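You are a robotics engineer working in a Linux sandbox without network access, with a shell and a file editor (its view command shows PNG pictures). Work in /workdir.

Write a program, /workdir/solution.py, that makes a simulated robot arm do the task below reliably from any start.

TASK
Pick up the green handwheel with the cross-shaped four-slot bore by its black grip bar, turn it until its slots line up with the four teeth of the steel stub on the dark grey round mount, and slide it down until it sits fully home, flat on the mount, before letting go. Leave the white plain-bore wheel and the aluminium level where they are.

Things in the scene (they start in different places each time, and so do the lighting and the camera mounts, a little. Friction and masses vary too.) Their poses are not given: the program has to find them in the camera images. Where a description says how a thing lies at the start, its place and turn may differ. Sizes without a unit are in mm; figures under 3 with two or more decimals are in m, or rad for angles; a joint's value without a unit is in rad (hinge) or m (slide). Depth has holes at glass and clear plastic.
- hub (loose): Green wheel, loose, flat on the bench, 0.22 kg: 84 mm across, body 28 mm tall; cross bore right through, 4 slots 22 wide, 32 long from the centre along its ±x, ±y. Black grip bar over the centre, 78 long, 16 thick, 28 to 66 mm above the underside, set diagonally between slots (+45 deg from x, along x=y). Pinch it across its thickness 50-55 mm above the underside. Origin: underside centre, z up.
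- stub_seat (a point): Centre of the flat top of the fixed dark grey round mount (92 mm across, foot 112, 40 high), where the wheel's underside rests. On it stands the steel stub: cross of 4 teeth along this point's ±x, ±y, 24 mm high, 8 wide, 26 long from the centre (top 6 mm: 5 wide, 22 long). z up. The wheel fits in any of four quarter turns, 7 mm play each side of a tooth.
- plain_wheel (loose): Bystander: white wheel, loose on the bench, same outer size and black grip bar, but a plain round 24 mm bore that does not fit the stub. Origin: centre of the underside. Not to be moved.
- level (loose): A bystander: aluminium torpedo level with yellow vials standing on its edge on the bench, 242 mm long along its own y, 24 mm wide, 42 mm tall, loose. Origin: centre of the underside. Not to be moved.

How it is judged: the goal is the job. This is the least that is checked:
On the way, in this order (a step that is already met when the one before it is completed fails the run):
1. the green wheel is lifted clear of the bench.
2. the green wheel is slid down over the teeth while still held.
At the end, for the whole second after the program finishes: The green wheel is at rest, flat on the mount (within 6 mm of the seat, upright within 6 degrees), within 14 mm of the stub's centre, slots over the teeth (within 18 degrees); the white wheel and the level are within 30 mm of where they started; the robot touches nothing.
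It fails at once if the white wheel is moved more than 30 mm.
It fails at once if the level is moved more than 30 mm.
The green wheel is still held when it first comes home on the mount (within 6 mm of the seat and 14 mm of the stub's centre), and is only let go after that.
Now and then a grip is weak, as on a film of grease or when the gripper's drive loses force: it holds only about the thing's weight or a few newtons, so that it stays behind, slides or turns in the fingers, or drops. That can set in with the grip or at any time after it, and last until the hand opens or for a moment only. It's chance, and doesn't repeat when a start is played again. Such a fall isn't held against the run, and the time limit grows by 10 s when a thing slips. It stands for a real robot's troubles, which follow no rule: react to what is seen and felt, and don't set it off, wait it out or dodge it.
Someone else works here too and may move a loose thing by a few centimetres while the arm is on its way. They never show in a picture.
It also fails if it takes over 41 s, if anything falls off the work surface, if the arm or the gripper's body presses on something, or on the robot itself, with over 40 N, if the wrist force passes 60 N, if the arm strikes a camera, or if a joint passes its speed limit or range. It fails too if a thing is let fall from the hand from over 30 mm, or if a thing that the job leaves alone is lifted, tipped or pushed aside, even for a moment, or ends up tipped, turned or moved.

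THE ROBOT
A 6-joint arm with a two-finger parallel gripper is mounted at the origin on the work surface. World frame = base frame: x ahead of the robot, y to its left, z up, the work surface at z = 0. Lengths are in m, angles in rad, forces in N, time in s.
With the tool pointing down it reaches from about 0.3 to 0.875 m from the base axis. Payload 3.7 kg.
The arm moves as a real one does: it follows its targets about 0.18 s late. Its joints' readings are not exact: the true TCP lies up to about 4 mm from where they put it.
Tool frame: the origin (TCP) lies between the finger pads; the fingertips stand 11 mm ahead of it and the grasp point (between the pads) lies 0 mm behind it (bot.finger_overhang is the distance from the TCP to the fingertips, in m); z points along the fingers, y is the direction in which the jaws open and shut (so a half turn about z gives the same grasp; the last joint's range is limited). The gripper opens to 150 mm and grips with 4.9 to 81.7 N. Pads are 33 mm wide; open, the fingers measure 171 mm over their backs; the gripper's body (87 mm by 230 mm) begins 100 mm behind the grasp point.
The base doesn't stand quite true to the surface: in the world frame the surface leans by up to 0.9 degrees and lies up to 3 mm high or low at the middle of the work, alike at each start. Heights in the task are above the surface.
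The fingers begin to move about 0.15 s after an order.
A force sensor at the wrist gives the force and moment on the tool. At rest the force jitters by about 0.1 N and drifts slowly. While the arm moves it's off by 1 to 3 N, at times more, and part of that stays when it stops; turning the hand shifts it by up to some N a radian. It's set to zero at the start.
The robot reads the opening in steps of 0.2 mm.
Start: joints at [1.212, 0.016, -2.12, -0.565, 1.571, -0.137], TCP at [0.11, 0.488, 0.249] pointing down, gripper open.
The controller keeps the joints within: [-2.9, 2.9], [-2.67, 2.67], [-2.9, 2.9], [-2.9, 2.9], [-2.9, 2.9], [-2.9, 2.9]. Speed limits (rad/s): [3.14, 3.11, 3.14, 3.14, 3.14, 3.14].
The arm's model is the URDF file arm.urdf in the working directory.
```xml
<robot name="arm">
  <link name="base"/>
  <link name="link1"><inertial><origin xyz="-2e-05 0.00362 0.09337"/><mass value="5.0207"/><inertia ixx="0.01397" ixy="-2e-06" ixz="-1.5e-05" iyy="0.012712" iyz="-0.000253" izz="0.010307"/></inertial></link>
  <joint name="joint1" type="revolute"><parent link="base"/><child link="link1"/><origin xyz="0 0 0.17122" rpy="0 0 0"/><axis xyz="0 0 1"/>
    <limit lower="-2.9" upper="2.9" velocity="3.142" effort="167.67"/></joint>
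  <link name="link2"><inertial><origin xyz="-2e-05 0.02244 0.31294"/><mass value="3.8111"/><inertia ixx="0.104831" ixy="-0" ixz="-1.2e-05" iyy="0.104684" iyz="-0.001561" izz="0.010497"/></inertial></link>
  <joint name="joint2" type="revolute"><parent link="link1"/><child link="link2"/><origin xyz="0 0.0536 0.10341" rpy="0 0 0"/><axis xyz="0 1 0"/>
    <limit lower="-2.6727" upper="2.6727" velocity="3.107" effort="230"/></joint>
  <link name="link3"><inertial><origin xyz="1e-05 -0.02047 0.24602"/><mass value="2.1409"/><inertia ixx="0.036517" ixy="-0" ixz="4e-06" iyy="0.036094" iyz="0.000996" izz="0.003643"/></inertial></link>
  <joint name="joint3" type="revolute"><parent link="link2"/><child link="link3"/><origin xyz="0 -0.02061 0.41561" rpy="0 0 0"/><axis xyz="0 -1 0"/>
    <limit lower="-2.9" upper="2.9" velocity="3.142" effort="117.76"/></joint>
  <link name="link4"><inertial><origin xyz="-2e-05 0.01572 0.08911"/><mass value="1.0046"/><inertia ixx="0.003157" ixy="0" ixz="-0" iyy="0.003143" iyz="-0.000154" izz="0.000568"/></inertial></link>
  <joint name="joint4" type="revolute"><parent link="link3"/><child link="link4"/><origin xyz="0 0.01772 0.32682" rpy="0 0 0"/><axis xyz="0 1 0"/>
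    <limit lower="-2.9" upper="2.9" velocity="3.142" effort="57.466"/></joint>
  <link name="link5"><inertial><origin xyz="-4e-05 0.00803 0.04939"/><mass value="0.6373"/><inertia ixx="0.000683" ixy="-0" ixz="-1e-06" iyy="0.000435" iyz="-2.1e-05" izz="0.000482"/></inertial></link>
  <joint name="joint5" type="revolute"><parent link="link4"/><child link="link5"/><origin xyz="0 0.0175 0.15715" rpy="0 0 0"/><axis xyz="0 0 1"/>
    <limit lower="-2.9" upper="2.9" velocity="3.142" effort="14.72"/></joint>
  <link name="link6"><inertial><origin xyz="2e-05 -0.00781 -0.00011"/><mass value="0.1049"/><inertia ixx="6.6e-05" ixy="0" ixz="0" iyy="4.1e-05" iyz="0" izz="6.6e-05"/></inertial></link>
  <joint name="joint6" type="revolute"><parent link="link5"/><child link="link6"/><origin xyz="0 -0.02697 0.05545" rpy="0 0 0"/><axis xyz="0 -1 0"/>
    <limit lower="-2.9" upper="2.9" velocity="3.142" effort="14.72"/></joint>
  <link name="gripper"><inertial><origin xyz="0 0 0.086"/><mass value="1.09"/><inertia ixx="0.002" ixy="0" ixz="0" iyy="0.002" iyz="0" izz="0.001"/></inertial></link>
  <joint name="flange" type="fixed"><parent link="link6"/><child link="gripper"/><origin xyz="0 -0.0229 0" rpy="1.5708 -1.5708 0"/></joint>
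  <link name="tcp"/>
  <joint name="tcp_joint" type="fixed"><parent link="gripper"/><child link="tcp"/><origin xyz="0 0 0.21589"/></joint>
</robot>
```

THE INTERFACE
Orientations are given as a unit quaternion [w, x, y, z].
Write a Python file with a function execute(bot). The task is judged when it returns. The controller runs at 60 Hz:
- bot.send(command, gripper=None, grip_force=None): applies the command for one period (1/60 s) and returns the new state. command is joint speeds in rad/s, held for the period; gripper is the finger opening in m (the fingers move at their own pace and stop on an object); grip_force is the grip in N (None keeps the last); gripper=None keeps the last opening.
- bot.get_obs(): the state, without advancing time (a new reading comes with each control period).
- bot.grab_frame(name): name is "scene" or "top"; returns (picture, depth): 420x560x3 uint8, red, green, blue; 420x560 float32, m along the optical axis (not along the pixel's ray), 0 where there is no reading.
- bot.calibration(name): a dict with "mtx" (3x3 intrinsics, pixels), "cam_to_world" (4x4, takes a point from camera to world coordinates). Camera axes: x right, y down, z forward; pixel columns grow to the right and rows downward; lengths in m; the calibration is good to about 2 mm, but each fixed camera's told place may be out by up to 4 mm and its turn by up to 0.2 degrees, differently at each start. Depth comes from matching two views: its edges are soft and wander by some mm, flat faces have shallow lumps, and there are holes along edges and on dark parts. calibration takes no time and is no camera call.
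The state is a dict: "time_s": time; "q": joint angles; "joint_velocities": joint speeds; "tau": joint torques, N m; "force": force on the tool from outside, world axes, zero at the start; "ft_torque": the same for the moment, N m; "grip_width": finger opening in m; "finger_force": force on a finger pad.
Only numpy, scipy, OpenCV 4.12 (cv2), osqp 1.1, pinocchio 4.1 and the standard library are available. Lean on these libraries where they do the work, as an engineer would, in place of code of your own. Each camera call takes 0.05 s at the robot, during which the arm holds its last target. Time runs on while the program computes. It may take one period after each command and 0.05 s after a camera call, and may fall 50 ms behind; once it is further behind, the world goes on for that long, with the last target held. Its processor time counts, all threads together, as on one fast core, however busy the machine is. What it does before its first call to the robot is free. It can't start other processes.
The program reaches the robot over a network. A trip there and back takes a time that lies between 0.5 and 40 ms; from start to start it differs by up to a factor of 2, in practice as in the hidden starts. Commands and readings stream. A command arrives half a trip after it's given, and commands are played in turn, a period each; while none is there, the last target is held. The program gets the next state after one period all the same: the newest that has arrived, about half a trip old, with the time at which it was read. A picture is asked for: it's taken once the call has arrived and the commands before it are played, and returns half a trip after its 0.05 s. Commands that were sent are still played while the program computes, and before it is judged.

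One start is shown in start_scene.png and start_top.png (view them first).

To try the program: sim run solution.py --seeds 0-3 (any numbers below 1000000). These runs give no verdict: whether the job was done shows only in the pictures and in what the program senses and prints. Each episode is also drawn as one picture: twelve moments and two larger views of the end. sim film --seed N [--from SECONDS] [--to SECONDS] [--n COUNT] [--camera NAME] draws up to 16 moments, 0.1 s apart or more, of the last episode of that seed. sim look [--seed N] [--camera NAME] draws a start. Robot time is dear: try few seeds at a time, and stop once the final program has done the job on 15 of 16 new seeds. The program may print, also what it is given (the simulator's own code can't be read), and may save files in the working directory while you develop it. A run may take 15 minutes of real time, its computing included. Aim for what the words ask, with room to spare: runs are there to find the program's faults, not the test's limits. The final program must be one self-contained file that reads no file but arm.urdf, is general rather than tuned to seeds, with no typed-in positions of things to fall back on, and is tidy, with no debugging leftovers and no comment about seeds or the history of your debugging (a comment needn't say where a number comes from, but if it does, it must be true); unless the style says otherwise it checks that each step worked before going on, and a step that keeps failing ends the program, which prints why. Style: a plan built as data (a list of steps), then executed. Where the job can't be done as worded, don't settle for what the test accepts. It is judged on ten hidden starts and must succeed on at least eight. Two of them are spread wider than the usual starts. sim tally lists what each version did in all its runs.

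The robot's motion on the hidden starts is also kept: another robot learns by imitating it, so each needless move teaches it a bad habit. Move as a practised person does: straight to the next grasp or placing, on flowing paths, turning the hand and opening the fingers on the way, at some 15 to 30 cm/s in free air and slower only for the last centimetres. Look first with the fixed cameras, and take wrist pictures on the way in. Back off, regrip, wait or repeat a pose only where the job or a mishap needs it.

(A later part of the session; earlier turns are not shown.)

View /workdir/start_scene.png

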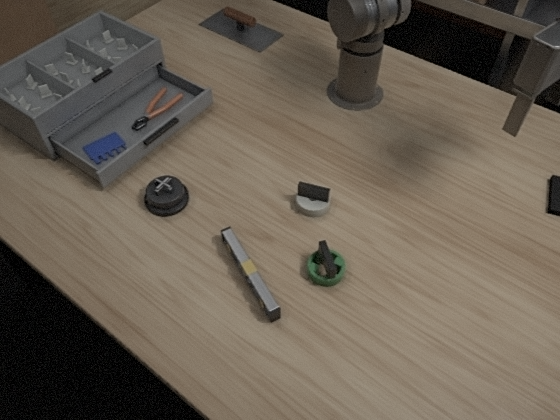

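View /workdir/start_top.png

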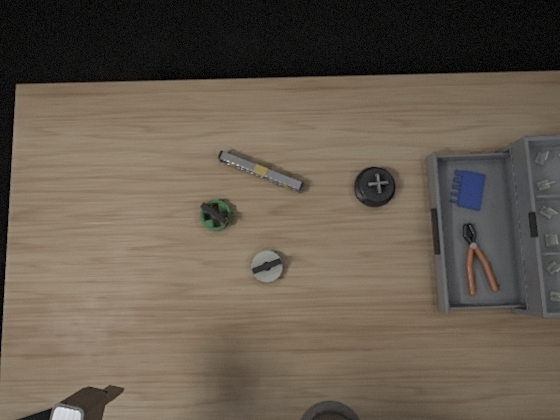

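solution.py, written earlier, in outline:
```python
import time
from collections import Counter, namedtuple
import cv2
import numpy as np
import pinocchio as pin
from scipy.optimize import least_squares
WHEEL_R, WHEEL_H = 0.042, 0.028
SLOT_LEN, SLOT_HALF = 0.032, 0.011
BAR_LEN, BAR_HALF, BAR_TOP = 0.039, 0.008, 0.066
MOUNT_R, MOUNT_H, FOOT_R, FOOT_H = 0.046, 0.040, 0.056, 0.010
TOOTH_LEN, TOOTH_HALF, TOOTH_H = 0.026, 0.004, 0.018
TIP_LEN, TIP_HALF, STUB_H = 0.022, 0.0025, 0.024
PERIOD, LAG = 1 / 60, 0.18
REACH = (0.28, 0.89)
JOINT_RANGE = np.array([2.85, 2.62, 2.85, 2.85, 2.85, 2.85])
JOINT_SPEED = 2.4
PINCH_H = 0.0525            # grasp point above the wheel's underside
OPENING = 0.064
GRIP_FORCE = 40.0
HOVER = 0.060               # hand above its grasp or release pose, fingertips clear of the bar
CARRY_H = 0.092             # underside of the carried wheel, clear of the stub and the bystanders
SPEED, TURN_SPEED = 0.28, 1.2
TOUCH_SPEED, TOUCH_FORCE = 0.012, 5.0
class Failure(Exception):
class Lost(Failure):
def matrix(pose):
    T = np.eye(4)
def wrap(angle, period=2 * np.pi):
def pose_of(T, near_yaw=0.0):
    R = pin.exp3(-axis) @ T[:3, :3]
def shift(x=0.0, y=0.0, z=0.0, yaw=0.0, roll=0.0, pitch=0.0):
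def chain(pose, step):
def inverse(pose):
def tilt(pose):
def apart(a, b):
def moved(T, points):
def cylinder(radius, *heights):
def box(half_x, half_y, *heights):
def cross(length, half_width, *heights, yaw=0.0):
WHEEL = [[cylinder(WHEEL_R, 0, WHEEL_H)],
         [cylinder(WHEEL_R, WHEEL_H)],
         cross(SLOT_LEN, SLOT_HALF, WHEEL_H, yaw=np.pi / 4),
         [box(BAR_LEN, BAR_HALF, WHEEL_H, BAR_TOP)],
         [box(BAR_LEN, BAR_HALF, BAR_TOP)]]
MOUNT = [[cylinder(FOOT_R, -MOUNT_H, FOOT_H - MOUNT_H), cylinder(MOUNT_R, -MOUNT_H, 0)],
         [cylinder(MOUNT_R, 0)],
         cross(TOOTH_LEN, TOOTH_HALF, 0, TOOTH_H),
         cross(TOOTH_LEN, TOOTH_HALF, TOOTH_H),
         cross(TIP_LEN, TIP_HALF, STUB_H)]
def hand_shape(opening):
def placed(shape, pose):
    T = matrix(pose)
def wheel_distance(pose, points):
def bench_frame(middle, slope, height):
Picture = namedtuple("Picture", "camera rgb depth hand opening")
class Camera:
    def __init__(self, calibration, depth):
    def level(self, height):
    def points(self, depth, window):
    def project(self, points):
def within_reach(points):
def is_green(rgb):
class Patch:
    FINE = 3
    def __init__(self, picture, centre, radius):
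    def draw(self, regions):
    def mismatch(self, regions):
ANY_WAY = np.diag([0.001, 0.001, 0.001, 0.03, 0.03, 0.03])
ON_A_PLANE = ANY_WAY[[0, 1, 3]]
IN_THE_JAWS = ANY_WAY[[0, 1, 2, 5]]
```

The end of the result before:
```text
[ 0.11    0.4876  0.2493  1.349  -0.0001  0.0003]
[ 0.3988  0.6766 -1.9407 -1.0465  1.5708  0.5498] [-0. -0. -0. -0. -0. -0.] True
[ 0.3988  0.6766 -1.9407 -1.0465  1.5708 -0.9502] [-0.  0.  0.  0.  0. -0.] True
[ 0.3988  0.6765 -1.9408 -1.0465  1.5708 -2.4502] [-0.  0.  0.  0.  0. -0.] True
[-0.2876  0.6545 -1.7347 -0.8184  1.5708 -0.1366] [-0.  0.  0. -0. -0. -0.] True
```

```bash
cd /workdir; rm data/run*; cat solution.py wrap_tail.py > dev.py; sim run dev.py --seeds 0-2
```

```text
seed 0: ran (5.53 s)
  peaks (forces smoothed over 0.04 s; joint_speed as a share of its limit): {'wrist_N': 2.86, 'joint_speed': 0.34}
  printed:
    survey Sighting(pose=array([ 0.4775,  0.4744,  0.    ,  2.2584, -0.    ,  0.    ]), points=1856, agreement=np.float64(0.8997844827586207)) 0.3583
    seat [ 0.6105 -0.0654  0.04    0.1206 -0.      0.    ] 0.4583
    look Sighting(pose=array([ 0.4771,  0.4739,  0.    ,  2.2717, -0.    ,  0.    ]), points=1145, agreement=np.float64(0.9196506550218341)) 1.75
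    look Sighting(pose=array([ 0.4767,  0.4737,  0.    ,  2.304 , -0.    ,  0.    ]), points=1010, agreement=np.float64(0.9297029702970298)) 2.3333
    grip {'time_s': 3.7167, 'q': array([ 0.6733,  0.7032, -1.8214, -0.9484,  1.5851, -1.6306]), 'joint_velocities': array([ 0.0013,  0.0016, -0.0029, -0.0276,  0.0118, -0.1107]), 'tau': array([  1.7403, -29.6003,  11.5546,  -5.6021,   0.1791,  -0.0197]), 'force': array([-7.8504, -2.0306,  1.6649]), 'ft_torque': array([-0.307 ,  0.4757,  0.0582]), 'finger_force': 28.922186493873596, 'grip_width': 0.01577} [ 0.0006  0.0001  0.001  -0.0002  0.0011 -0.0015]
    Traceback (most recent call last):
      File "/workdir/dev.py", line 641, in execute
        try: _ex(L)
             ~~~^^^
      File "/workdir/dev.py", line 624, in execute
        step()
        ~~~~^^
      File "/workdir/dev.py", line 588, in carry
        arm.finish()
        ~~~~~~~~~~^^
      File "/workdir/dev.py", line 487, in finish
        self.until(lambda: all(stroke.left <= early for stroke in self.strokes))
        ~~~~~~~~~~^^^^^^^^^^^^^^^^^^^^^^^^^^^^^^^^^^^^^^^^^^^^^^^^^^^^^^^^^^^^^^
      File "/workdir/dev.py", line 480, in until
        self.tick()
        ~~~~~~~~~^^
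      File "/workdir/dev.py", line 461, in tick
        self.watch()
        ~~~~~~~~~~^^
      File "/workdir/dev.py", line 537, in still_held
        raise Lost("the wheel slipped out of the fingers")
    program.Lost: the wheel slipped out of the fingers
    
    TAG 431870 t 4.2167
seed 1: ran (11.25 s)
  peaks (forces smoothed over 0.04 s; joint_speed as a share of its limit): {'wrist_N': 8.25, 'joint_speed': 0.31}
  printed:
    survey Sighting(pose=array([ 0.5622,  0.3128,  0.    ,  1.937 , -0.    ,  0.    ]), points=1773, agreement=np.float64(0.9193457416807671)) 0.3083
    seat [ 0.4671  0.1177  0.04    1.2351 -0.      0.    ] 0.425
    look Sighting(pose=array([ 0.5611,  0.3132,  0.    ,  1.943 , -0.    ,  0.    ]), points=973, agreement=np.float64(0.9249743062692704)) 2.1
    look Sighting(pose=array([ 0.561 ,  0.3129,  0.    ,  1.9549, -0.    ,  0.    ]), points=735, agreement=np.float64(0.9700680272108844)) 2.65
    grip {'time_s': 4.0333, 'q': array([ 0.3961,  0.6707, -1.9235, -1.0168,  1.5827, -1.5587]), 'joint_velocities': array([-0.0001, -0.0019, -0.0047, -0.0238, -0.0019, -0.0014]), 'tau': array([  0.9683, -27.2989,  10.8542,  -5.4889,   0.1308,   0.1509]), 'force': array([0.9022, 2.5839, 3.2274]), 'ft_torque': array([-0.3733,  0.5443, -0.0512]), 'finger_force': 39.84817922115326, 'grip_width': 0.015960000000000002} [ 0.0006 -0.      0.001  -0.0001  0.0007 -0.0018]
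    held Sighting(pose=array([ 0.466 ,  0.1224,  0.0862,  0.4591,  0.024 , -0.048 ]), points=634, agreement=np.float64(0.88801261829653)) [-0.0002  0.0036 -0.0587 -0.     -0.     -0.0531] 6.475
    touch [ 0.0004  0.     -0.0028  0.      0.0001 -0.0014] {'time_s': 8.4417, 'q': array([ 0.1032,  0.3431, -2.3338, -1.0459,  1.5617, -0.3465]), 'joint_velocities': array([ 0.0008,  0.031 , -0.0041, -0.067 ,  0.001 ,  0.0007]), 'tau': array([  2.0155, -17.7011,  10.1814,  -5.5954,  -0.1932,   0.1839]), 'force': array([-6.3175, -0.9485,  3.9696]), 'ft_torque': array([-0.0216,  0.233 ,  0.0078]), 'finger_force': 39.88702118396759, 'grip_width': 0.015960000000000002}
    home Sighting(pose=array([ 0.4693,  0.1186,  0.04  ,  0.4497, -0.0028,  0.0029]), points=579, agreement=np.float64(0.9481865284974094)) [ 0.0021  0.0009  0.      0.0001 -0.0028  0.0029]
    end Sighting(pose=array([ 0.4716,  0.1193,  0.0389,  0.4797,  0.0175, -0.0335]), points=941, agreement=np.float64(0.9458023379383634)) [ 0.0045  0.0017 -0.0011  0.03    0.0175 -0.0335]
    TAG 433485 t 9.9417
seed 2: ran (11.89 s)
  peaks (forces smoothed over 0.04 s; joint_speed as a share of its limit): {'wrist_N': 10.5, 'joint_speed': 0.32}; upsets: ['hub was moved 19 mm at 2.1 s']
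  printed:
    survey Sighting(pose=array([ 0.5726,  0.3327,  0.    ,  2.243 , -0.    ,  0.    ]), points=1779, agreement=np.float64(0.896008993816751)) 0.35
    seat [ 0.4131 -0.1904  0.04    0.5723 -0.      0.    ] 0.4833
    look Sighting(pose=array([ 0.5727,  0.332 ,  0.    ,  2.221 , -0.    ,  0.    ]), points=1072, agreement=np.float64(0.9225746268656716)) 2.1667
    look Sighting(pose=array([ 0.5895,  0.3228,  0.    ,  2.2432, -0.    ,  0.    ]), points=984, agreement=np.float64(0.9339430894308943)) 2.6833
    grip {'time_s': 4.0667, 'q': array([ 0.3935,  0.7122, -1.8187, -0.9515,  1.5829, -1.8498]), 'joint_velocities': array([-0.0013,  0.0009, -0.0003, -0.0219,  0.0058,  0.0005]), 'tau': array([ -1.1737, -29.1727,  11.5864,  -5.5531,  -0.1089,  -0.1274]), 'force': array([-1.1471,  0.2694,  2.4521]), 'ft_torque': array([-0.3869,  0.7294,  0.0153]), 'finger_force': 39.960458278656006, 'grip_width': 0.015960000000000002} [ 0.0005  0.0002  0.0011 -0.      0.0009 -0.0018]
    held Sighting(pose=array([ 0.4108, -0.1913,  0.0888,  1.3601, -0.0325,  0.0066]), points=488, agreement=np.float64(0.8668032786885246)) [-0.0032  0.002  -0.056   0.      0.      0.033 ] 7.2833
    touch [ 0.0004 -0.0002 -0.0008  0.     -0.0008 -0.0014] {'time_s': 9.0833, 'q': array([-0.5944,  0.3124, -2.4569, -1.1719,  1.5992, -1.9522]), 'joint_velocities': array([-0.0011,  0.038 , -0.0078, -0.0755,  0.003 ,  0.001 ]), 'tau': array([ -2.3109, -15.783 ,   9.1833,  -5.7447,   0.1499,  -0.1886]), 'force': array([-0.9725,  1.7945,  4.2116]), 'ft_torque': array([ 0.2228,  0.3881, -0.0396]), 'finger_force': 39.937092661857605, 'grip_width': 0.01577}
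    home Sighting(pose=array([ 0.4144, -0.1896,  0.0398,  1.3578,  0.0673, -0.0181]), points=504, agreement=np.float64(0.9583333333333334)) [ 0.0012  0.0008 -0.0002  0.0001  0.0673 -0.0181]
    end Sighting(pose=array([ 0.4149, -0.1906,  0.0378,  1.3232,  0.0537, -0.0147]), points=750, agreement=np.float64(0.9426666666666667)) [ 0.0017 -0.0002 -0.0022 -0.0345  0.0537 -0.0147]
    TAG 429537 t 10.5833
seed 0 drawn, picture: /workdir/pics/film_12_0.png
seed 1 drawn, picture: /workdir/pics/film_12_1.png
seed 2 drawn, picture: /workdir/pics/film_12_2.png
3 run
```

View /workdir/pics/film_12_1.png

```bash
cd /workdir; cat > tr.py <<'E'
import sys,pickle
from solution import *
np.set_printoptions(precision=1, suppress=True, linewidth=200, floatmode='fixed')
d=pickle.load(open(f'data/run_{sys.argv[1]}.pkl','rb'));t0,t1,k=float(sys.argv[2]),float(sys.argv[3]),int(sys.argv[4])
class B:
    def get_obs(s): return d['log'][0]
a=Arm(B());q=d['log'][0]['q'].copy()
print([(f[0],f[2]['time_s'],f[3]['time_s']) for f in d['frames']])
for i,o in enumerate(d['log']):
    q=q+o['cmd']/60
    if t0<=o['time_s']<=t1 and i%k==0:
        p=a.pose_at(o['q'],0)[:3];v=(a.pose_at(o['q']+o['joint_velocities']*.01,0)[:3]-p)*100
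        print('%.2f'%o['time_s'],p*1000,'lag',(a.pose_at(q,0)[:3]-p)*1000,'v%.0f'%(np.linalg.norm(v)*1000),'F',o['force'],'M',o['ft_torque']*100,'w%.1f ff%.1f'%(o['grip_width']*1000,o['finger_force']))
E
python3 tr.py 431870 3.0 4.3 2; python3 tr.py 433485 0 10 5
```

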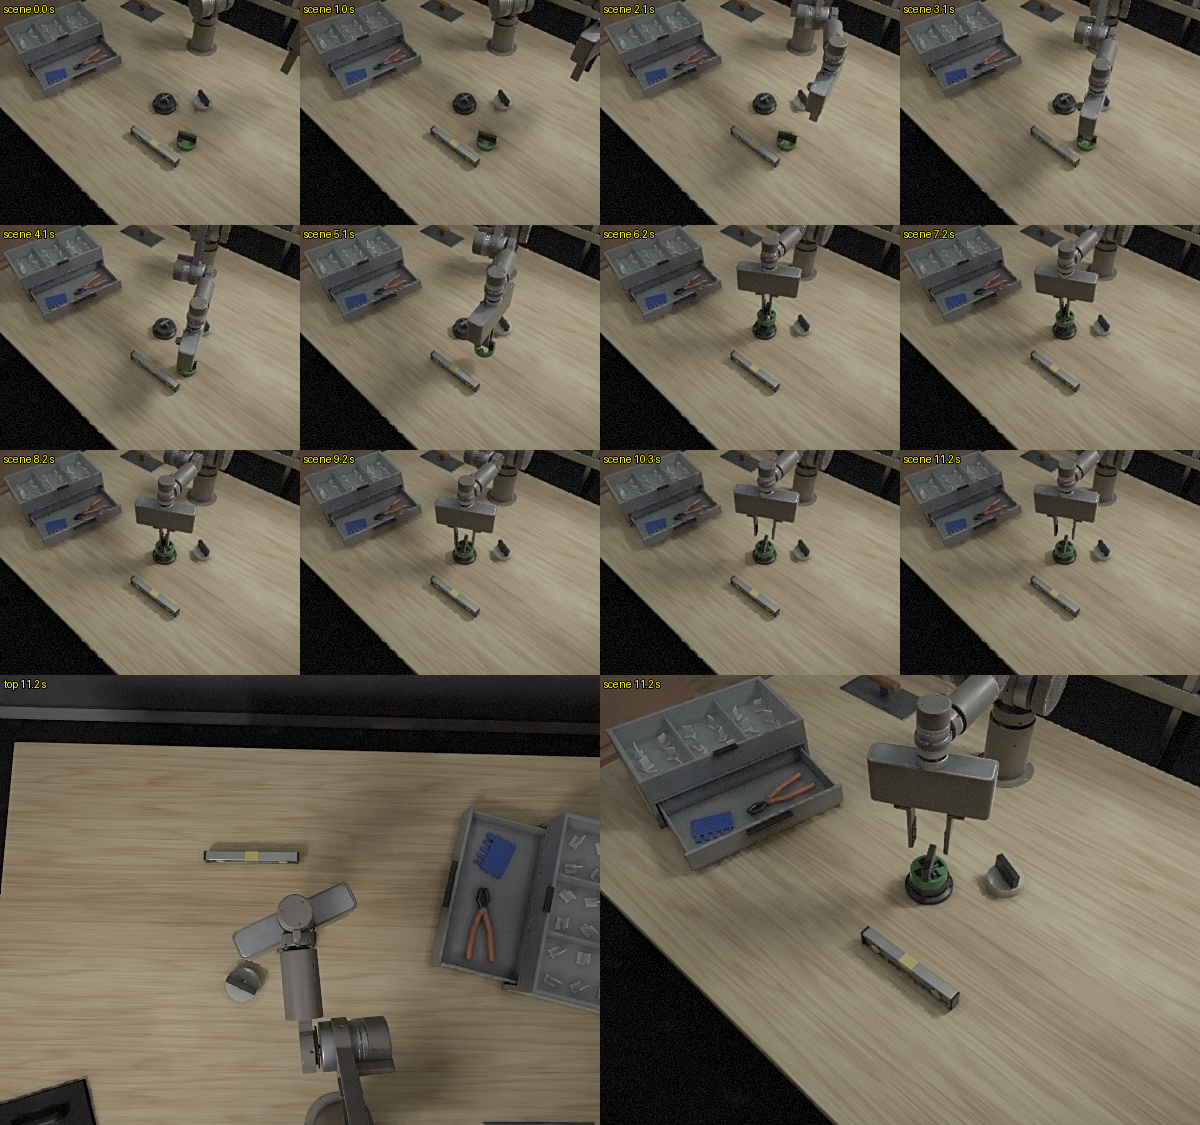

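```text
[('top', 0.0, 0.0583), ('scene', 0.0583, 0.125), ('scene', 1.525, 1.5833), ('scene', 2.1333, 2.2)]
3.00 [478.4 473.5  92.6] lag [ -0.8  -0.2 -25.2] v146 F [-8.2 -4.0  0.7] M [-8.6 24.9 -1.1] w64.0 ff0.0
3.03 [478.2 473.3  87.7] lag [ -0.6   0.0 -23.7] v147 F [-6.6 -2.8  2.0] M [-7.5 24.1 -0.8] w64.0 ff0.0
3.07 [478.0 473.2  82.9] lag [ -0.5   0.2 -21.6] v144 F [-7.3 -1.3  0.2] M [-7.9 24.4 -0.8] w64.0 ff0.0
3.10 [477.8 473.0  78.2] lag [ -0.3   0.3 -18.8] v137 F [-6.4 -0.8  0.4] M [-8.0 24.5 -1.5] w64.0 ff0.0
3.13 [477.7 472.9  73.8] lag [ -0.2   0.5 -15.6] v127 F [-7.6 -2.3 -0.4] M [-9.8 24.9 -0.7] w64.0 ff0.0
3.17 [477.5 472.8  69.8] lag [ -0.0   0.6 -12.3] v113 F [-7.8 -2.1 -1.3] M [-6.7 23.4 -0.9] w64.0 ff0.0
3.20 [477.4 472.7  66.3] lag [ 0.1  0.7 -9.1] v95 F [-7.9 -2.6 -0.8] M [-7.7 25.5 -0.5] w64.0 ff0.0
3.23 [477.3 472.6  63.5] lag [ 0.2  0.8 -6.4] v74 F [-6.9 -2.7 -0.9] M [-8.5 24.9 -0.7] w64.0 ff0.0
3.27 [477.3 472.6  61.4] lag [ 0.2  0.8 -4.2] v54 F [-7.2 -2.1  0.1] M [-9.0 25.9 -1.0] w64.0 ff0.0
3.30 [477.3 472.6  59.9] lag [ 0.1  0.7 -2.8] v35 F [-7.5 -2.3 -0.9] M [-7.6 26.3 -1.5] w64.0 ff0.0
3.33 [477.5 472.7  59.0] lag [ 0.0  0.6 -1.9] v20 F [-7.3 -2.3 -0.8] M [-7.7 25.7 -1.2] w64.0 ff0.0
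3.37 [477.6 472.9  58.5] lag [-0.1  0.5 -1.4] v11 F [-7.7 -2.7 -0.3] M [-9.6 26.0 -0.6] w64.0 ff0.0
3.40 [477.8 473.0  58.4] lag [-0.3  0.4 -1.2] v7 F [-7.9 -2.3  0.1] M [-8.2 26.2 -1.3] w64.0 ff0.0
3.43 [478.0 473.2  58.4] lag [-0.5  0.2 -1.2] v7 F [-7.8 -2.1  0.2] M [-9.0 26.2 -1.7] w61.9 ff0.0
3.47 [478.1 473.3  58.5] lag [-0.7  0.1 -1.3] v6 F [-8.0 -1.9  0.2] M [-8.4 27.2 -1.5] w58.0 ff0.0
3.50 [478.2 473.4  58.5] lag [-0.8  0.0 -1.4] v4 F [-7.7 -1.7  0.1] M [-7.5 28.1 -1.3] w53.0 ff0.0
3.53 [478.3 473.4  58.6] lag [-0.8 -0.0 -1.4] v1 F [-7.7 -1.7  0.0] M [-7.6 28.0 -1.5] w47.7 ff0.0
3.57 [478.3 473.4  58.6] lag [-0.8 -0.1 -1.4] v1 F [-7.9 -2.0  0.2] M [-8.1 27.9 -1.4] w42.0 ff0.0
3.60 [478.3 473.4  58.5] lag [-0.8 -0.0 -1.3] v2 F [-8.1 -1.8 -0.1] M [-7.9 27.5 -0.5] w36.1 ff0.0
3.63 [478.3 473.4  58.4] lag [-0.8 -0.0 -1.3] v3 F [-8.1 -2.1 -0.4] M [-8.8 27.1 -1.7] w30.4 ff0.0
3.67 [478.2 473.4  58.3] lag [-0.7 -0.0 -1.2] v5 F [-7.9 -2.0 -0.1] M [-8.4 27.8 -1.6] w24.5 ff0.0
3.70 [478.1 473.4  58.2] lag [-0.7 -0.1 -1.1] v4 F [-7.8 -2.0  0.0] M [-8.1 27.0 -1.3] w18.6 ff0.0
3.73 [478.1 473.5  58.2] lag [-0.7 -0.1 -1.0] v1 F [-8.0 -2.7  2.7] M [-48.5  44.4   1.4] w16.0 ff39.9
3.77 [478.1 473.5  58.2] lag [-0.7 -0.1 -0.9] v1 F [-7.9 -3.2  2.2] M [-59.9  43.8   2.0] w16.0 ff39.9
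3.80 [478.1 473.5  58.2] lag [-0.6 -0.1 -0.3] v1 F [-7.8 -3.3  2.3] M [-61.4  40.3   2.1] w16.0 ff39.9
3.83 [478.1 473.5  58.2] lag [-0.6 -0.1  1.0] v0 F [-7.8 -3.5  2.3] M [-62.6  37.6   2.4] w16.0 ff39.9
3.87 [478.1 473.5  58.2] lag [-0.6 -0.2  3.1] v1 F [-7.6 -3.4  2.2] M [-60.3  36.2   3.0] w16.0 ff39.9
3.90 [478.0 473.6  58.2] lag [-0.5 -0.2  6.2] v1 F [-8.3 -2.8  1.8] M [-40.2  58.8   0.3] w16.0 ff24.2
3.93 [477.9 473.5  58.2] lag [-0.3 -0.2 10.3] v7 F [-7.3 -1.4  0.6] M [-6.5 15.3 -1.2] w16.0 ff16.5
3.97 [477.5 473.2  58.3] lag [ 0.3  0.0 15.2] v23 F [-7.8 -1.8 -2.5] M [-7.1 25.4 -1.4] w16.0 ff15.0
4.00 [476.8 472.7  58.8] lag [ 1.0  0.5 20.4] v36 F [-8.2 -1.2 -2.3] M [-5.5 25.3 -1.5] w16.0 ff14.7
4.03 [476.3 472.3  60.2] lag [ 1.6  0.9 25.3] v62 F [-8.1 -1.6 -2.1] M [-6.0 24.3 -1.6] w16.0 ff14.6
4.07 [476.0 472.1  62.8] lag [ 2.0  1.0 29.4] v95 F [-7.6 -2.6 -1.6] M [-7.7 25.1 -1.4] w16.0 ff14.6
4.10 [476.0 472.1  66.5] lag [ 2.1  1.0 32.3] v129 F [-7.2 -3.0 -2.7] M [-11.8  27.1  -1.1] w16.0 ff14.6
4.13 [476.2 472.3  71.3] lag [ 2.0  0.8 34.2] v155 F [-7.5 -5.0 -2.8] M [-10.6  26.1  -1.5] w16.0 ff14.6
4.17 [476.5 472.5  76.8] lag [ 1.8  0.5 35.3] v173 F [-7.7 -4.0 -2.1] M [-8.8 26.4 -1.4] w15.8 ff14.6
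4.20 [476.9 472.8  82.8] lag [ 1.5  0.1 36.0] v190 F [-6.2 -3.3  0.8] M [-7.3 24.3 -1.4] w9.9 ff0.0
[('top', 0.0, 0.0583), ('scene', 0.0583, 0.125), ('scene', 1.875, 1.9333), ('scene', 2.4833, 2.55), ('scene', 6.3167, 6.375), ('scene', 8.4417, 8.5083), ('scene', 9.6083, 9.675)]
0.14 [109.9 487.6 249.2] lag [-0.0 -0.0  0.0] v0 F [-0.0 -0.0 -0.0] M [-0.1  0.8 -0.1] w149.9 ff0.0
0.23 [109.9 487.6 249.2] lag [ 0.0 -0.0 -0.0] v0 F [-0.0 -0.1 -0.1] M [-0.3  0.1 -0.1] w149.9 ff0.0
0.31 [109.9 487.6 249.2] lag [-0.0 -0.0 -0.0] v1 F [ 0.0  0.1 -0.0] M [0.0 0.5 0.5] w149.9 ff0.0
0.39 [109.9 487.6 249.2] lag [ 0.6 -0.2 -0.2] v1 F [-0.0 -0.0 -0.1] M [-0.6 -0.0 -0.3] w149.9 ff0.0
0.47 [109.9 487.6 249.2] lag [ 4.4 -1.7 -1.3] v4 F [-0.1  0.3  0.1] M [ 0.4  2.4 -0.2] w149.7 ff0.0
0.56 [111.4 487.5 249.3] lag [12.2 -5.2 -4.2] v36 F [0.0 0.8 0.8] M [ 2.3  5.6 -0.5] w140.4 ff0.0
0.64 [116.3 486.0 248.4] lag [22.4 -9.5 -7.9] v92 F [-1.0  0.6 -0.6] M [ 3.3  7.9 -0.2] w126.5 ff0.0
0.72 [125.8 482.3 245.8] lag [ 32.3 -13.4 -11.1] v159 F [-1.1  0.5 -2.2] M [ 2.4  8.4 -0.4] w111.9 ff0.0
0.81 [140.1 476.9 241.6] lag [ 39.0 -16.1 -13.2] v219 F [-0.4  0.3  0.7] M [2.2 6.5 0.2] w97.3 ff0.0
0.89 [158.0 470.1 236.2] lag [ 42.0 -17.4 -14.1] v256 F [-0.3  0.1  0.4] M [ 1.1  2.9 -0.4] w82.5 ff0.0
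0.97 [177.8 462.5 230.2] lag [ 43.1 -17.9 -14.3] v271 F [ 1.8  0.2 -0.4] M [ 1.1  1.1 -0.7] w68.8 ff0.0
1.06 [198.4 454.6 224.0] lag [ 43.5 -18.1 -14.4] v276 F [-1.7 -0.2  1.2] M [-0.5  0.4 -0.1] w64.8 ff0.0
1.14 [219.2 446.5 217.7] lag [ 43.6 -18.1 -14.5] v279 F [-1.5  0.9 -1.8] M [ 0.4  0.3 -0.4] w64.2 ff0.0
1.23 [240.1 438.4 211.5] lag [ 43.7 -18.2 -14.5] v279 F [-0.7  1.2  0.3] M [0.5 0.4 0.3] w64.0 ff0.0
1.31 [261.1 430.3 205.2] lag [ 43.7 -18.2 -14.5] v280 F [-0.2  1.8  2.2] M [ 0.5 -0.6 -0.5] w64.0 ff0.0
1.39 [281.8 421.9 198.6] lag [ 44.0 -17.9 -14.2] v279 F [ 2.4  2.2 -0.5] M [ 0.8 -0.7 -0.3] w64.0 ff0.0
1.48 [302.3 413.4 191.8] lag [ 44.4 -17.5 -13.8] v280 F [1.9 2.7 0.3] M [ 0.2 -0.3 -1.3] w64.0 ff0.0
1.56 [323.2 405.3 185.6] lag [ 44.4 -17.5 -13.8] v279 F [0.5 1.8 0.2] M [ 0.4 -1.3 -1.5] w64.0 ff0.0
1.64 [344.2 397.2 179.4] lag [ 44.4 -17.5 -13.9] v280 F [-0.7  4.4 -1.1] M [ 0.7 -0.8 -1.8] w64.0 ff0.0
1.73 [365.1 389.1 173.1] lag [ 44.4 -17.5 -13.9] v279 F [-0.5  1.3 -0.2] M [ 0.4 -0.4 -2.1] w64.0 ff0.0
1.81 [386.1 381.0 166.8] lag [ 44.4 -17.5 -13.9] v280 F [0.4 3.5 1.7] M [ 0.3 -0.7 -1.0] w64.0 ff0.0
1.95 [421.4 367.3 156.2] lag [ 30.1 -11.9  -9.6] v260 F [ 4.5  2.8 -1.2] M [ -2.7 -10.8  -1.5] w64.0 ff0.0
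2.03 [437.4 360.7 151.0] lag [ 35.0 -13.4 -10.6] v193 F [ 1.3  2.8 -0.2] M [-0.0 -1.1 -2.8] w64.0 ff0.0
2.12 [452.9 354.7 146.5] lag [ 40.5 -15.5 -12.5] v226 F [ 0.2  3.1 -0.6] M [ 1.4  4.6 -2.0] w64.0 ff0.0
2.20 [471.4 347.9 141.4] lag [ 42.8 -16.8 -13.6] v259 F [ 2.9  3.9 -1.9] M [ 1.2  2.0 -3.4] w64.0 ff0.0
2.28 [491.4 340.3 135.5] lag [ 42.0 -16.6 -13.6] v271 F [3.4 3.1 1.8] M [ 0.9 -0.4 -2.2] w64.0 ff0.0
2.37 [511.6 332.5 129.5] lag [ 36.8 -14.7 -12.2] v263 F [3.0 3.2 0.8] M [-0.9 -3.5 -2.8] w64.0 ff0.0
2.45 [530.1 325.4 124.1] lag [ 27.6 -11.2  -9.6] v224 F [2.3 0.7 0.3] M [-2.3 -7.9 -3.3] w64.0 ff0.0
2.60 [552.3 316.2 116.7] lag [ 9.5 -3.6 -3.5] v100 F [2.3 3.2 0.1] M [ -4.1 -10.2  -3.6] w64.0 ff0.0
2.68 [557.4 314.1 114.8] lag [ 5.1 -1.7 -1.9] v47 F [2.3 1.9 0.2] M [-2.0 -4.2 -3.9] w64.0 ff0.0
2.77 [560.1 313.3 114.2] lag [ 2.4 -0.9 -1.2] v24 F [1.7 2.8 0.2] M [-0.4 -3.4 -3.1] w64.0 ff0.0
2.85 [561.4 313.0 114.1] lag [ 1.1 -0.8 -1.2] v9 F [2.2 2.8 0.0] M [ 0.7 -1.5 -3.0] w64.0 ff0.0
2.93 [561.9 312.9 114.0] lag [ 0.5 -0.8 -3.2] v5 F [1.5 2.9 0.4] M [ 0.7 -0.7 -3.0] w64.0 ff0.0
3.02 [561.9 312.7 113.0] lag [ 0.3 -0.6 -8.5] v17 F [ 1.7  2.7 -0.1] M [-1.0  2.9 -3.3] w64.0 ff0.0
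3.10 [563.0 312.9 110.9] lag [ -0.9  -0.7 -16.8] v46 F [1.9 2.8 0.5] M [ 0.8 -2.6 -3.7] w64.0 ff0.0
3.18 [563.4 313.0 104.8] lag [ -1.4  -0.7 -23.0] v103 F [2.0 2.6 0.6] M [ 0.7 -1.8 -3.4] w64.0 ff0.0
3.27 [562.9 312.7  94.5] lag [ -1.0  -0.3 -25.0] v139 F [ 2.1  3.2 -0.4] M [ 0.9 -1.7 -3.2] w64.0 ff0.0
3.35 [562.3 312.5  82.5] lag [ -0.6  -0.0 -22.6] v146 F [ 0.7  1.8 -0.7] M [ 0.3 -1.0 -4.5] w64.0 ff0.0
3.43 [561.8 312.3  70.8] lag [ -0.1   0.2 -16.3] v129 F [2.9 2.6 0.5] M [ 0.6 -1.6 -4.2] w64.0 ff0.0
3.52 [561.3 312.1  61.5] lag [ 0.4  0.5 -8.5] v90 F [ 0.2  2.9 -0.5] M [ 0.6 -0.7 -4.7] w64.0 ff0.0
3.60 [561.2 312.0  56.1] lag [ 0.5  0.5 -3.1] v40 F [ 2.2  2.7 -1.7] M [ 0.1 -1.1 -4.2] w64.0 ff0.0
3.68 [561.6 312.2  54.3] lag [ 0.0  0.3 -1.3] v10 F [ 1.8  2.9 -0.9] M [ 0.0 -1.5 -3.9] w64.0 ff0.0
3.77 [562.1 312.4  54.3] lag [-0.5  0.1 -1.3] v6 F [ 2.0  3.4 -0.6] M [-0.5 -0.2 -4.3] w59.1 ff0.0
3.85 [562.4 312.5  54.4] lag [-0.7  0.0 -1.4] v2 F [ 2.0  3.4 -0.5] M [-0.4 -0.4 -3.5] w46.2 ff0.0
3.93 [562.3 312.5  54.3] lag [-0.7  0.0 -1.3] v4 F [ 1.6  3.3 -0.5] M [ 0.0  0.3 -4.2] w31.7 ff0.0
4.02 [562.2 312.5  54.0] lag [-0.6  0.1 -1.0] v5 F [1.0 2.9 0.1] M [-8.0 13.8 -4.0] w17.1 ff0.3
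4.10 [562.3 312.5  54.0] lag [-0.6  0.0 -0.6] v1 F [0.3 2.5 2.8] M [-33.5  59.2  -2.8] w16.0 ff39.9
4.18 [562.3 312.5  54.0] lag [-0.6 -0.0  3.1] v1 F [0.4 2.5 2.9] M [-33.9  59.2  -3.2] w16.0 ff39.9
4.27 [561.8 312.3  54.1] lag [ 0.0  0.1 12.5] v24 F [ 2.5  3.0 -2.3] M [ 0.3 -2.4 -3.6] w16.0 ff39.9
4.35 [560.0 311.5  56.5] lag [ 2.0  0.8 24.8] v69 F [ 2.2  2.6 -3.2] M [-1.3  2.5 -3.7] w16.0 ff39.9
4.43 [560.0 311.5  65.8] lag [ 2.2  0.6 32.2] v149 F [ 2.0  2.4 -2.5] M [-0.6 -0.2 -4.4] w16.0 ff39.9
4.52 [561.0 312.0  80.0] lag [ 1.4  0.1 34.6] v186 F [ 3.2  3.6 -1.6] M [ 1.2 -2.5 -3.6] w16.0 ff39.9
4.60 [561.7 312.3  96.0] lag [ 0.6 -0.9 33.8] v196 F [ 3.5  2.1 -0.7] M [ 1.3 -1.8 -3.7] w16.0 ff39.9
4.68 [562.1 312.4 112.2] lag [-1.1 -4.2 27.8] v190 F [ 2.9  1.5 -2.6] M [ 1.9 -1.5 -3.0] w16.0 ff39.9
4.77 [562.0 311.7 126.8] lag [-4.1 -9.9 17.6] v156 F [ 2.8  2.6 -1.1] M [ 6.8 -3.0 -3.5] w16.0 ff39.9
4.85 [561.1 308.5 137.4] lag [ -7.9 -16.8   7.5] v116 F [ 3.1  3.4 -0.5] M [ 7.8 -3.6 -2.9] w16.0 ff39.9
4.93 [558.6 302.3 143.2] lag [-11.4 -22.9   1.7] v115 F [ 1.7  2.9 -1.2] M [ 8.1 -5.8 -2.3] w16.0 ff39.9
5.02 [553.1 292.4 144.5] lag [-12.2 -26.0   0.4] v150 F [ 1.3  1.2 -0.1] M [ 5.4 -1.5 -3.3] w16.0 ff39.9
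5.10 [547.2 280.8 144.6] lag [-12.5 -27.4   0.2] v163 F [ 1.8  2.8 -2.1] M [ 2.3 -2.0 -2.4] w16.0 ff39.9
5.18 [541.1 268.4 144.8] lag [-12.7 -27.9   0.1] v168 F [ 1.6  1.2 -0.5] M [ 0.9 -1.1 -0.8] w16.0 ff39.9
5.27 [535.0 255.6 144.9] lag [-12.8 -28.1  -0.0] v171 F [ 1.7  1.1 -3.9] M [ 0.3 -1.2 -0.6] w16.0 ff39.9
5.35 [528.9 242.7 144.9] lag [-12.9 -28.2  -0.1] v171 F [-0.1 -1.7 -1.6] M [-0.9 -1.2 -0.3] w16.0 ff39.9
5.43 [522.7 229.8 144.9] lag [-12.9 -28.2  -0.1] v173 F [ 0.5 -0.1 -4.1] M [-0.6 -1.1  0.4] w16.0 ff39.9
5.52 [516.5 216.8 144.9] lag [-13.0 -28.2  -0.1] v173 F [-0.7  0.4 -0.3] M [-0.4 -1.0  0.6] w16.0 ff39.9
5.60 [510.3 203.8 144.9] lag [-13.0 -28.2  -0.2] v173 F [-0.8  1.2 -3.2] M [-1.8 -0.1  1.6] w16.0 ff39.9
5.68 [504.1 190.8 144.9] lag [-13.0 -28.2  -0.2] v172 F [-1.2 -0.0 -3.5] M [-1.0 -0.6  1.4] w16.0 ff39.9
5.77 [497.9 177.9 144.9] lag [-13.1 -28.2  -0.2] v173 F [-1.9  0.2 -2.6] M [-1.5 -0.8  0.7] w16.0 ff39.9
5.85 [491.7 164.9 144.9] lag [-12.8 -27.6  -0.2] v173 F [-2.6 -0.8 -2.5] M [-2.1 -0.3  0.4] w16.0 ff39.9
5.93 [485.5 152.1 144.9] lag [-11.6 -25.0  -0.2] v166 F [-3.0 -0.9 -2.5] M [-3.8  0.6  0.4] w16.0 ff39.9
6.02 [479.8 140.2 144.8] lag [ -9.0 -19.8  -0.2] v146 F [-3.9  0.1 -2.0] M [-7.0  2.6  0.5] w16.0 ff39.9
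6.10 [475.1 130.5 144.9] lag [ -5.8 -13.2  -0.2] v111 F [-4.6 -0.7 -2.0] M [-9.5  4.6  0.6] w16.0 ff39.9
6.18 [471.8 123.8 144.9] lag [-2.9 -7.2 -0.2] v68 F [-4.4 -1.0 -1.7] M [-9.9  4.1  0.4] w16.0 ff39.9
6.27 [470.1 120.0 144.9] lag [-1.2 -3.4 -0.3] v33 F [-4.9 -0.9 -1.3] M [-7.4  4.0  0.4] w16.0 ff39.9
6.41 [469.4 117.8 145.0] lag [-0.5 -1.2 -0.4] v7 F [-4.6 -0.4 -1.5] M [-2.2  0.4  0.4] w16.0 ff39.9
6.49 [469.3 117.4 144.9] lag [-0.4 -0.8 -0.3] v4 F [-4.2 -0.9 -2.3] M [-2.5 -0.1 -0.2] w16.0 ff39.9
6.58 [469.2 117.2 144.9] lag [ 0.6 -0.9  0.5] v4 F [-4.6 -0.3 -2.1] M [-2.0  2.5  0.5] w16.0 ff39.9
6.66 [468.8 116.7 144.6] lag [ 3.4 -1.4  2.0] v17 F [-5.1 -0.8 -2.0] M [-0.2  2.7  0.5] w16.0 ff39.9
6.74 [469.3 115.5 144.7] lag [ 4.1 -0.7  0.0] v35 F [-5.1 -1.7 -1.8] M [-2.7  5.0 -0.1] w16.0 ff39.9
6.83 [472.5 114.9 146.7] lag [ 0.8 -0.1 -6.0] v45 F [-4.5 -0.2 -2.3] M [ 0.2 -7.5  0.8] w16.0 ff39.9
6.91 [474.7 114.7 146.0] lag [-1.4  0.1 -9.5] v34 F [-4.5 -0.7 -1.6] M [  1.3 -11.4   0.1] w16.0 ff39.9
6.99 [473.8 114.6 141.7] lag [-0.6  0.2 -9.3] v60 F [-4.3 -0.9 -1.9] M [ 1.2 -4.6 -0.1] w16.0 ff39.9
7.08 [473.5 114.6 137.2] lag [-0.3  0.2 -9.0] v52 F [-4.4 -0.6 -0.8] M [ 2.5 -7.5  0.1] w16.0 ff39.9
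7.16 [473.4 114.7 132.8] lag [-0.2  0.2 -8.8] v52 F [-5.0  0.7 -1.8] M [ 2.3 -7.9  0.6] w16.0 ff39.9
7.24 [473.2 114.8 128.6] lag [-0.1  0.2 -8.7] v50 F [-4.6 -1.2 -2.4] M [ 2.2 -7.5 -0.4] w16.0 ff39.9
7.33 [473.2 114.8 124.4] lag [-0.2  0.1 -8.8] v49 F [-5.0 -1.3 -1.3] M [ 2.3 -8.0 -0.1] w16.0 ff39.9
7.41 [473.2 114.9 120.3] lag [-0.2  0.1 -8.8] v48 F [-4.8 -1.4 -1.3] M [ 2.2 -8.2  0.8] w16.0 ff39.9
7.49 [473.2 115.0 116.2] lag [-0.3  0.1 -8.7] v50 F [-4.3 -0.8 -0.8] M [ 1.8 -8.0  0.5] w16.0 ff39.9
7.58 [473.2 115.0 112.1] lag [-0.3  0.0 -7.7] v48 F [-4.8 -0.8 -1.6] M [ 1.8 -8.2  0.1] w16.0 ff39.9
7.66 [473.0 115.0 108.3] lag [-0.1  0.0 -5.6] v42 F [-4.9 -1.6 -1.5] M [ 1.8 -7.9 -0.2] w16.0 ff39.9
7.74 [472.9 115.0 105.4] lag [-0.0  0.0 -3.7] v28 F [-4.5 -1.3 -0.6] M [ 2.4 -8.5 -0.2] w16.0 ff39.9
7.83 [473.0 115.0 103.5] lag [-0.1  0.0 -2.8] v16 F [-4.8 -0.0 -0.9] M [ 2.0 -8.5  0.1] w16.0 ff39.9
7.91 [473.1 115.1 102.4] lag [-0.3 -0.0 -2.7] v12 F [-4.4 -0.9 -1.4] M [ 0.8 -7.9  0.2] w16.0 ff39.9
7.99 [473.2 115.1 101.4] lag [-0.4 -0.0 -2.7] v12 F [-4.1 -0.8 -0.8] M [ 2.2 -8.2 -0.2] w16.0 ff39.9
8.07 [473.2 115.1 100.3] lag [-0.4 -0.0 -2.7] v13 F [-4.8 -0.2 -1.2] M [ 2.5 -8.3  0.1] w16.0 ff39.9
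8.16 [473.2 115.1  99.3] lag [-0.4 -0.0 -2.6] v13 F [-3.8 -0.5 -1.6] M [ 2.2 -8.1  1.1] w16.0 ff39.9
8.24 [473.1 115.1  98.2] lag [-0.3 -0.0 -2.5] v13 F [-4.6 -0.2 -1.8] M [ 2.3 -6.9  0.2] w16.0 ff39.9
8.32 [473.1 115.1  97.2] lag [-0.3 -0.0 -2.5] v13 F [-4.6 -0.6 -1.6] M [ 1.8 -8.2 -0.1] w16.0 ff39.9
8.41 [473.1 115.1  96.1] lag [-0.3 -0.0 -2.5] v12 F [-4.1 -0.7 -1.4] M [ 1.9 -7.5  0.4] w16.0 ff39.9
8.56 [474.3 115.3  95.6] lag [-1.2 -0.1  0.2] v6 F [-6.7 -1.0  9.2] M [-2.0 34.6  1.8] w16.0 ff39.9
8.64 [474.4 115.3  95.6] lag [-1.2 -0.1  0.2] v1 F [-5.1 -0.8  5.9] M [ 7.6 -7.2  0.3] w16.0 ff39.9
8.72 [474.2 115.3  95.7] lag [-1.0 -0.1  0.1] v5 F [-3.3 -0.5  3.1] M [ 11.8 -50.8  -0.6] w16.0 ff39.9
8.81 [473.6 115.2  95.6] lag [-0.5 -0.0  0.2] v14 F [-4.4 -0.9 -0.0] M [-0.8 -2.0  0.7] w17.1 ff0.0
8.89 [473.2 115.1  95.4] lag [0.0 0.0 0.4] v2 F [-4.6 -0.9  0.4] M [ 1.2 -4.3  0.2] w28.1 ff0.0
8.97 [473.2 115.1  95.6] lag [0.0 0.0 0.3] v2 F [-4.8 -0.7  0.3] M [ 0.7 -4.8  0.1] w42.2 ff0.0
9.06 [473.1 115.1  95.7] lag [ 0.1 -0.0  2.8] v3 F [-4.2 -0.7  0.2] M [ 1.3 -5.8  0.4] w56.8 ff0.0
9.14 [472.5 115.1  96.2] lag [ 0.8 -0.0 11.4] v19 F [-4.5 -0.7  0.3] M [ 0.7 -5.2 -0.6] w62.7 ff0.0
9.22 [471.8 115.0  99.6] lag [ 1.7 -0.1 22.9] v71 F [-3.3 -0.4 -0.6] M [ 0.7 -4.5  0.4] w63.8 ff0.0
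9.31 [471.9 115.0 108.3] lag [ 1.8 -0.2 30.3] v137 F [-3.9 -0.4 -1.2] M [ 1.3 -4.5  0.3] w64.0 ff0.0
9.39 [472.8 115.1 121.7] lag [ 1.1 -0.4 28.7] v177 F [-5.3 -0.9 -1.5] M [ 1.0 -3.8  0.5] w64.0 ff0.0
9.47 [474.1 115.2 136.3] lag [-0.1 -0.5 19.0] v165 F [-5.1 -0.8 -0.0] M [ 0.3 -4.1 -0.3] w64.0 ff0.0
9.56 [475.1 115.3 147.8] lag [-1.1 -0.7  8.1] v106 F [-3.8  0.3  1.5] M [ 0.6 -4.9 -0.2] w64.0 ff0.0
9.71 [474.6 115.3 155.1] lag [-0.6 -0.6  0.8] v13 F [-4.0 -0.3  0.9] M [ 1.0 -4.4  0.6] w64.0 ff0.0
9.79 [473.7 115.2 155.0] lag [ 0.2 -0.5  0.8] v7 F [-4.7 -1.1  0.7] M [ 0.7 -4.2 -0.2] w64.0 ff0.0
9.88 [473.5 115.1 154.9] lag [ 0.5 -0.4  0.9] v2 F [-4.6 -0.7  0.1] M [ 0.7 -4.1 -0.5] w64.0 ff0.0
```

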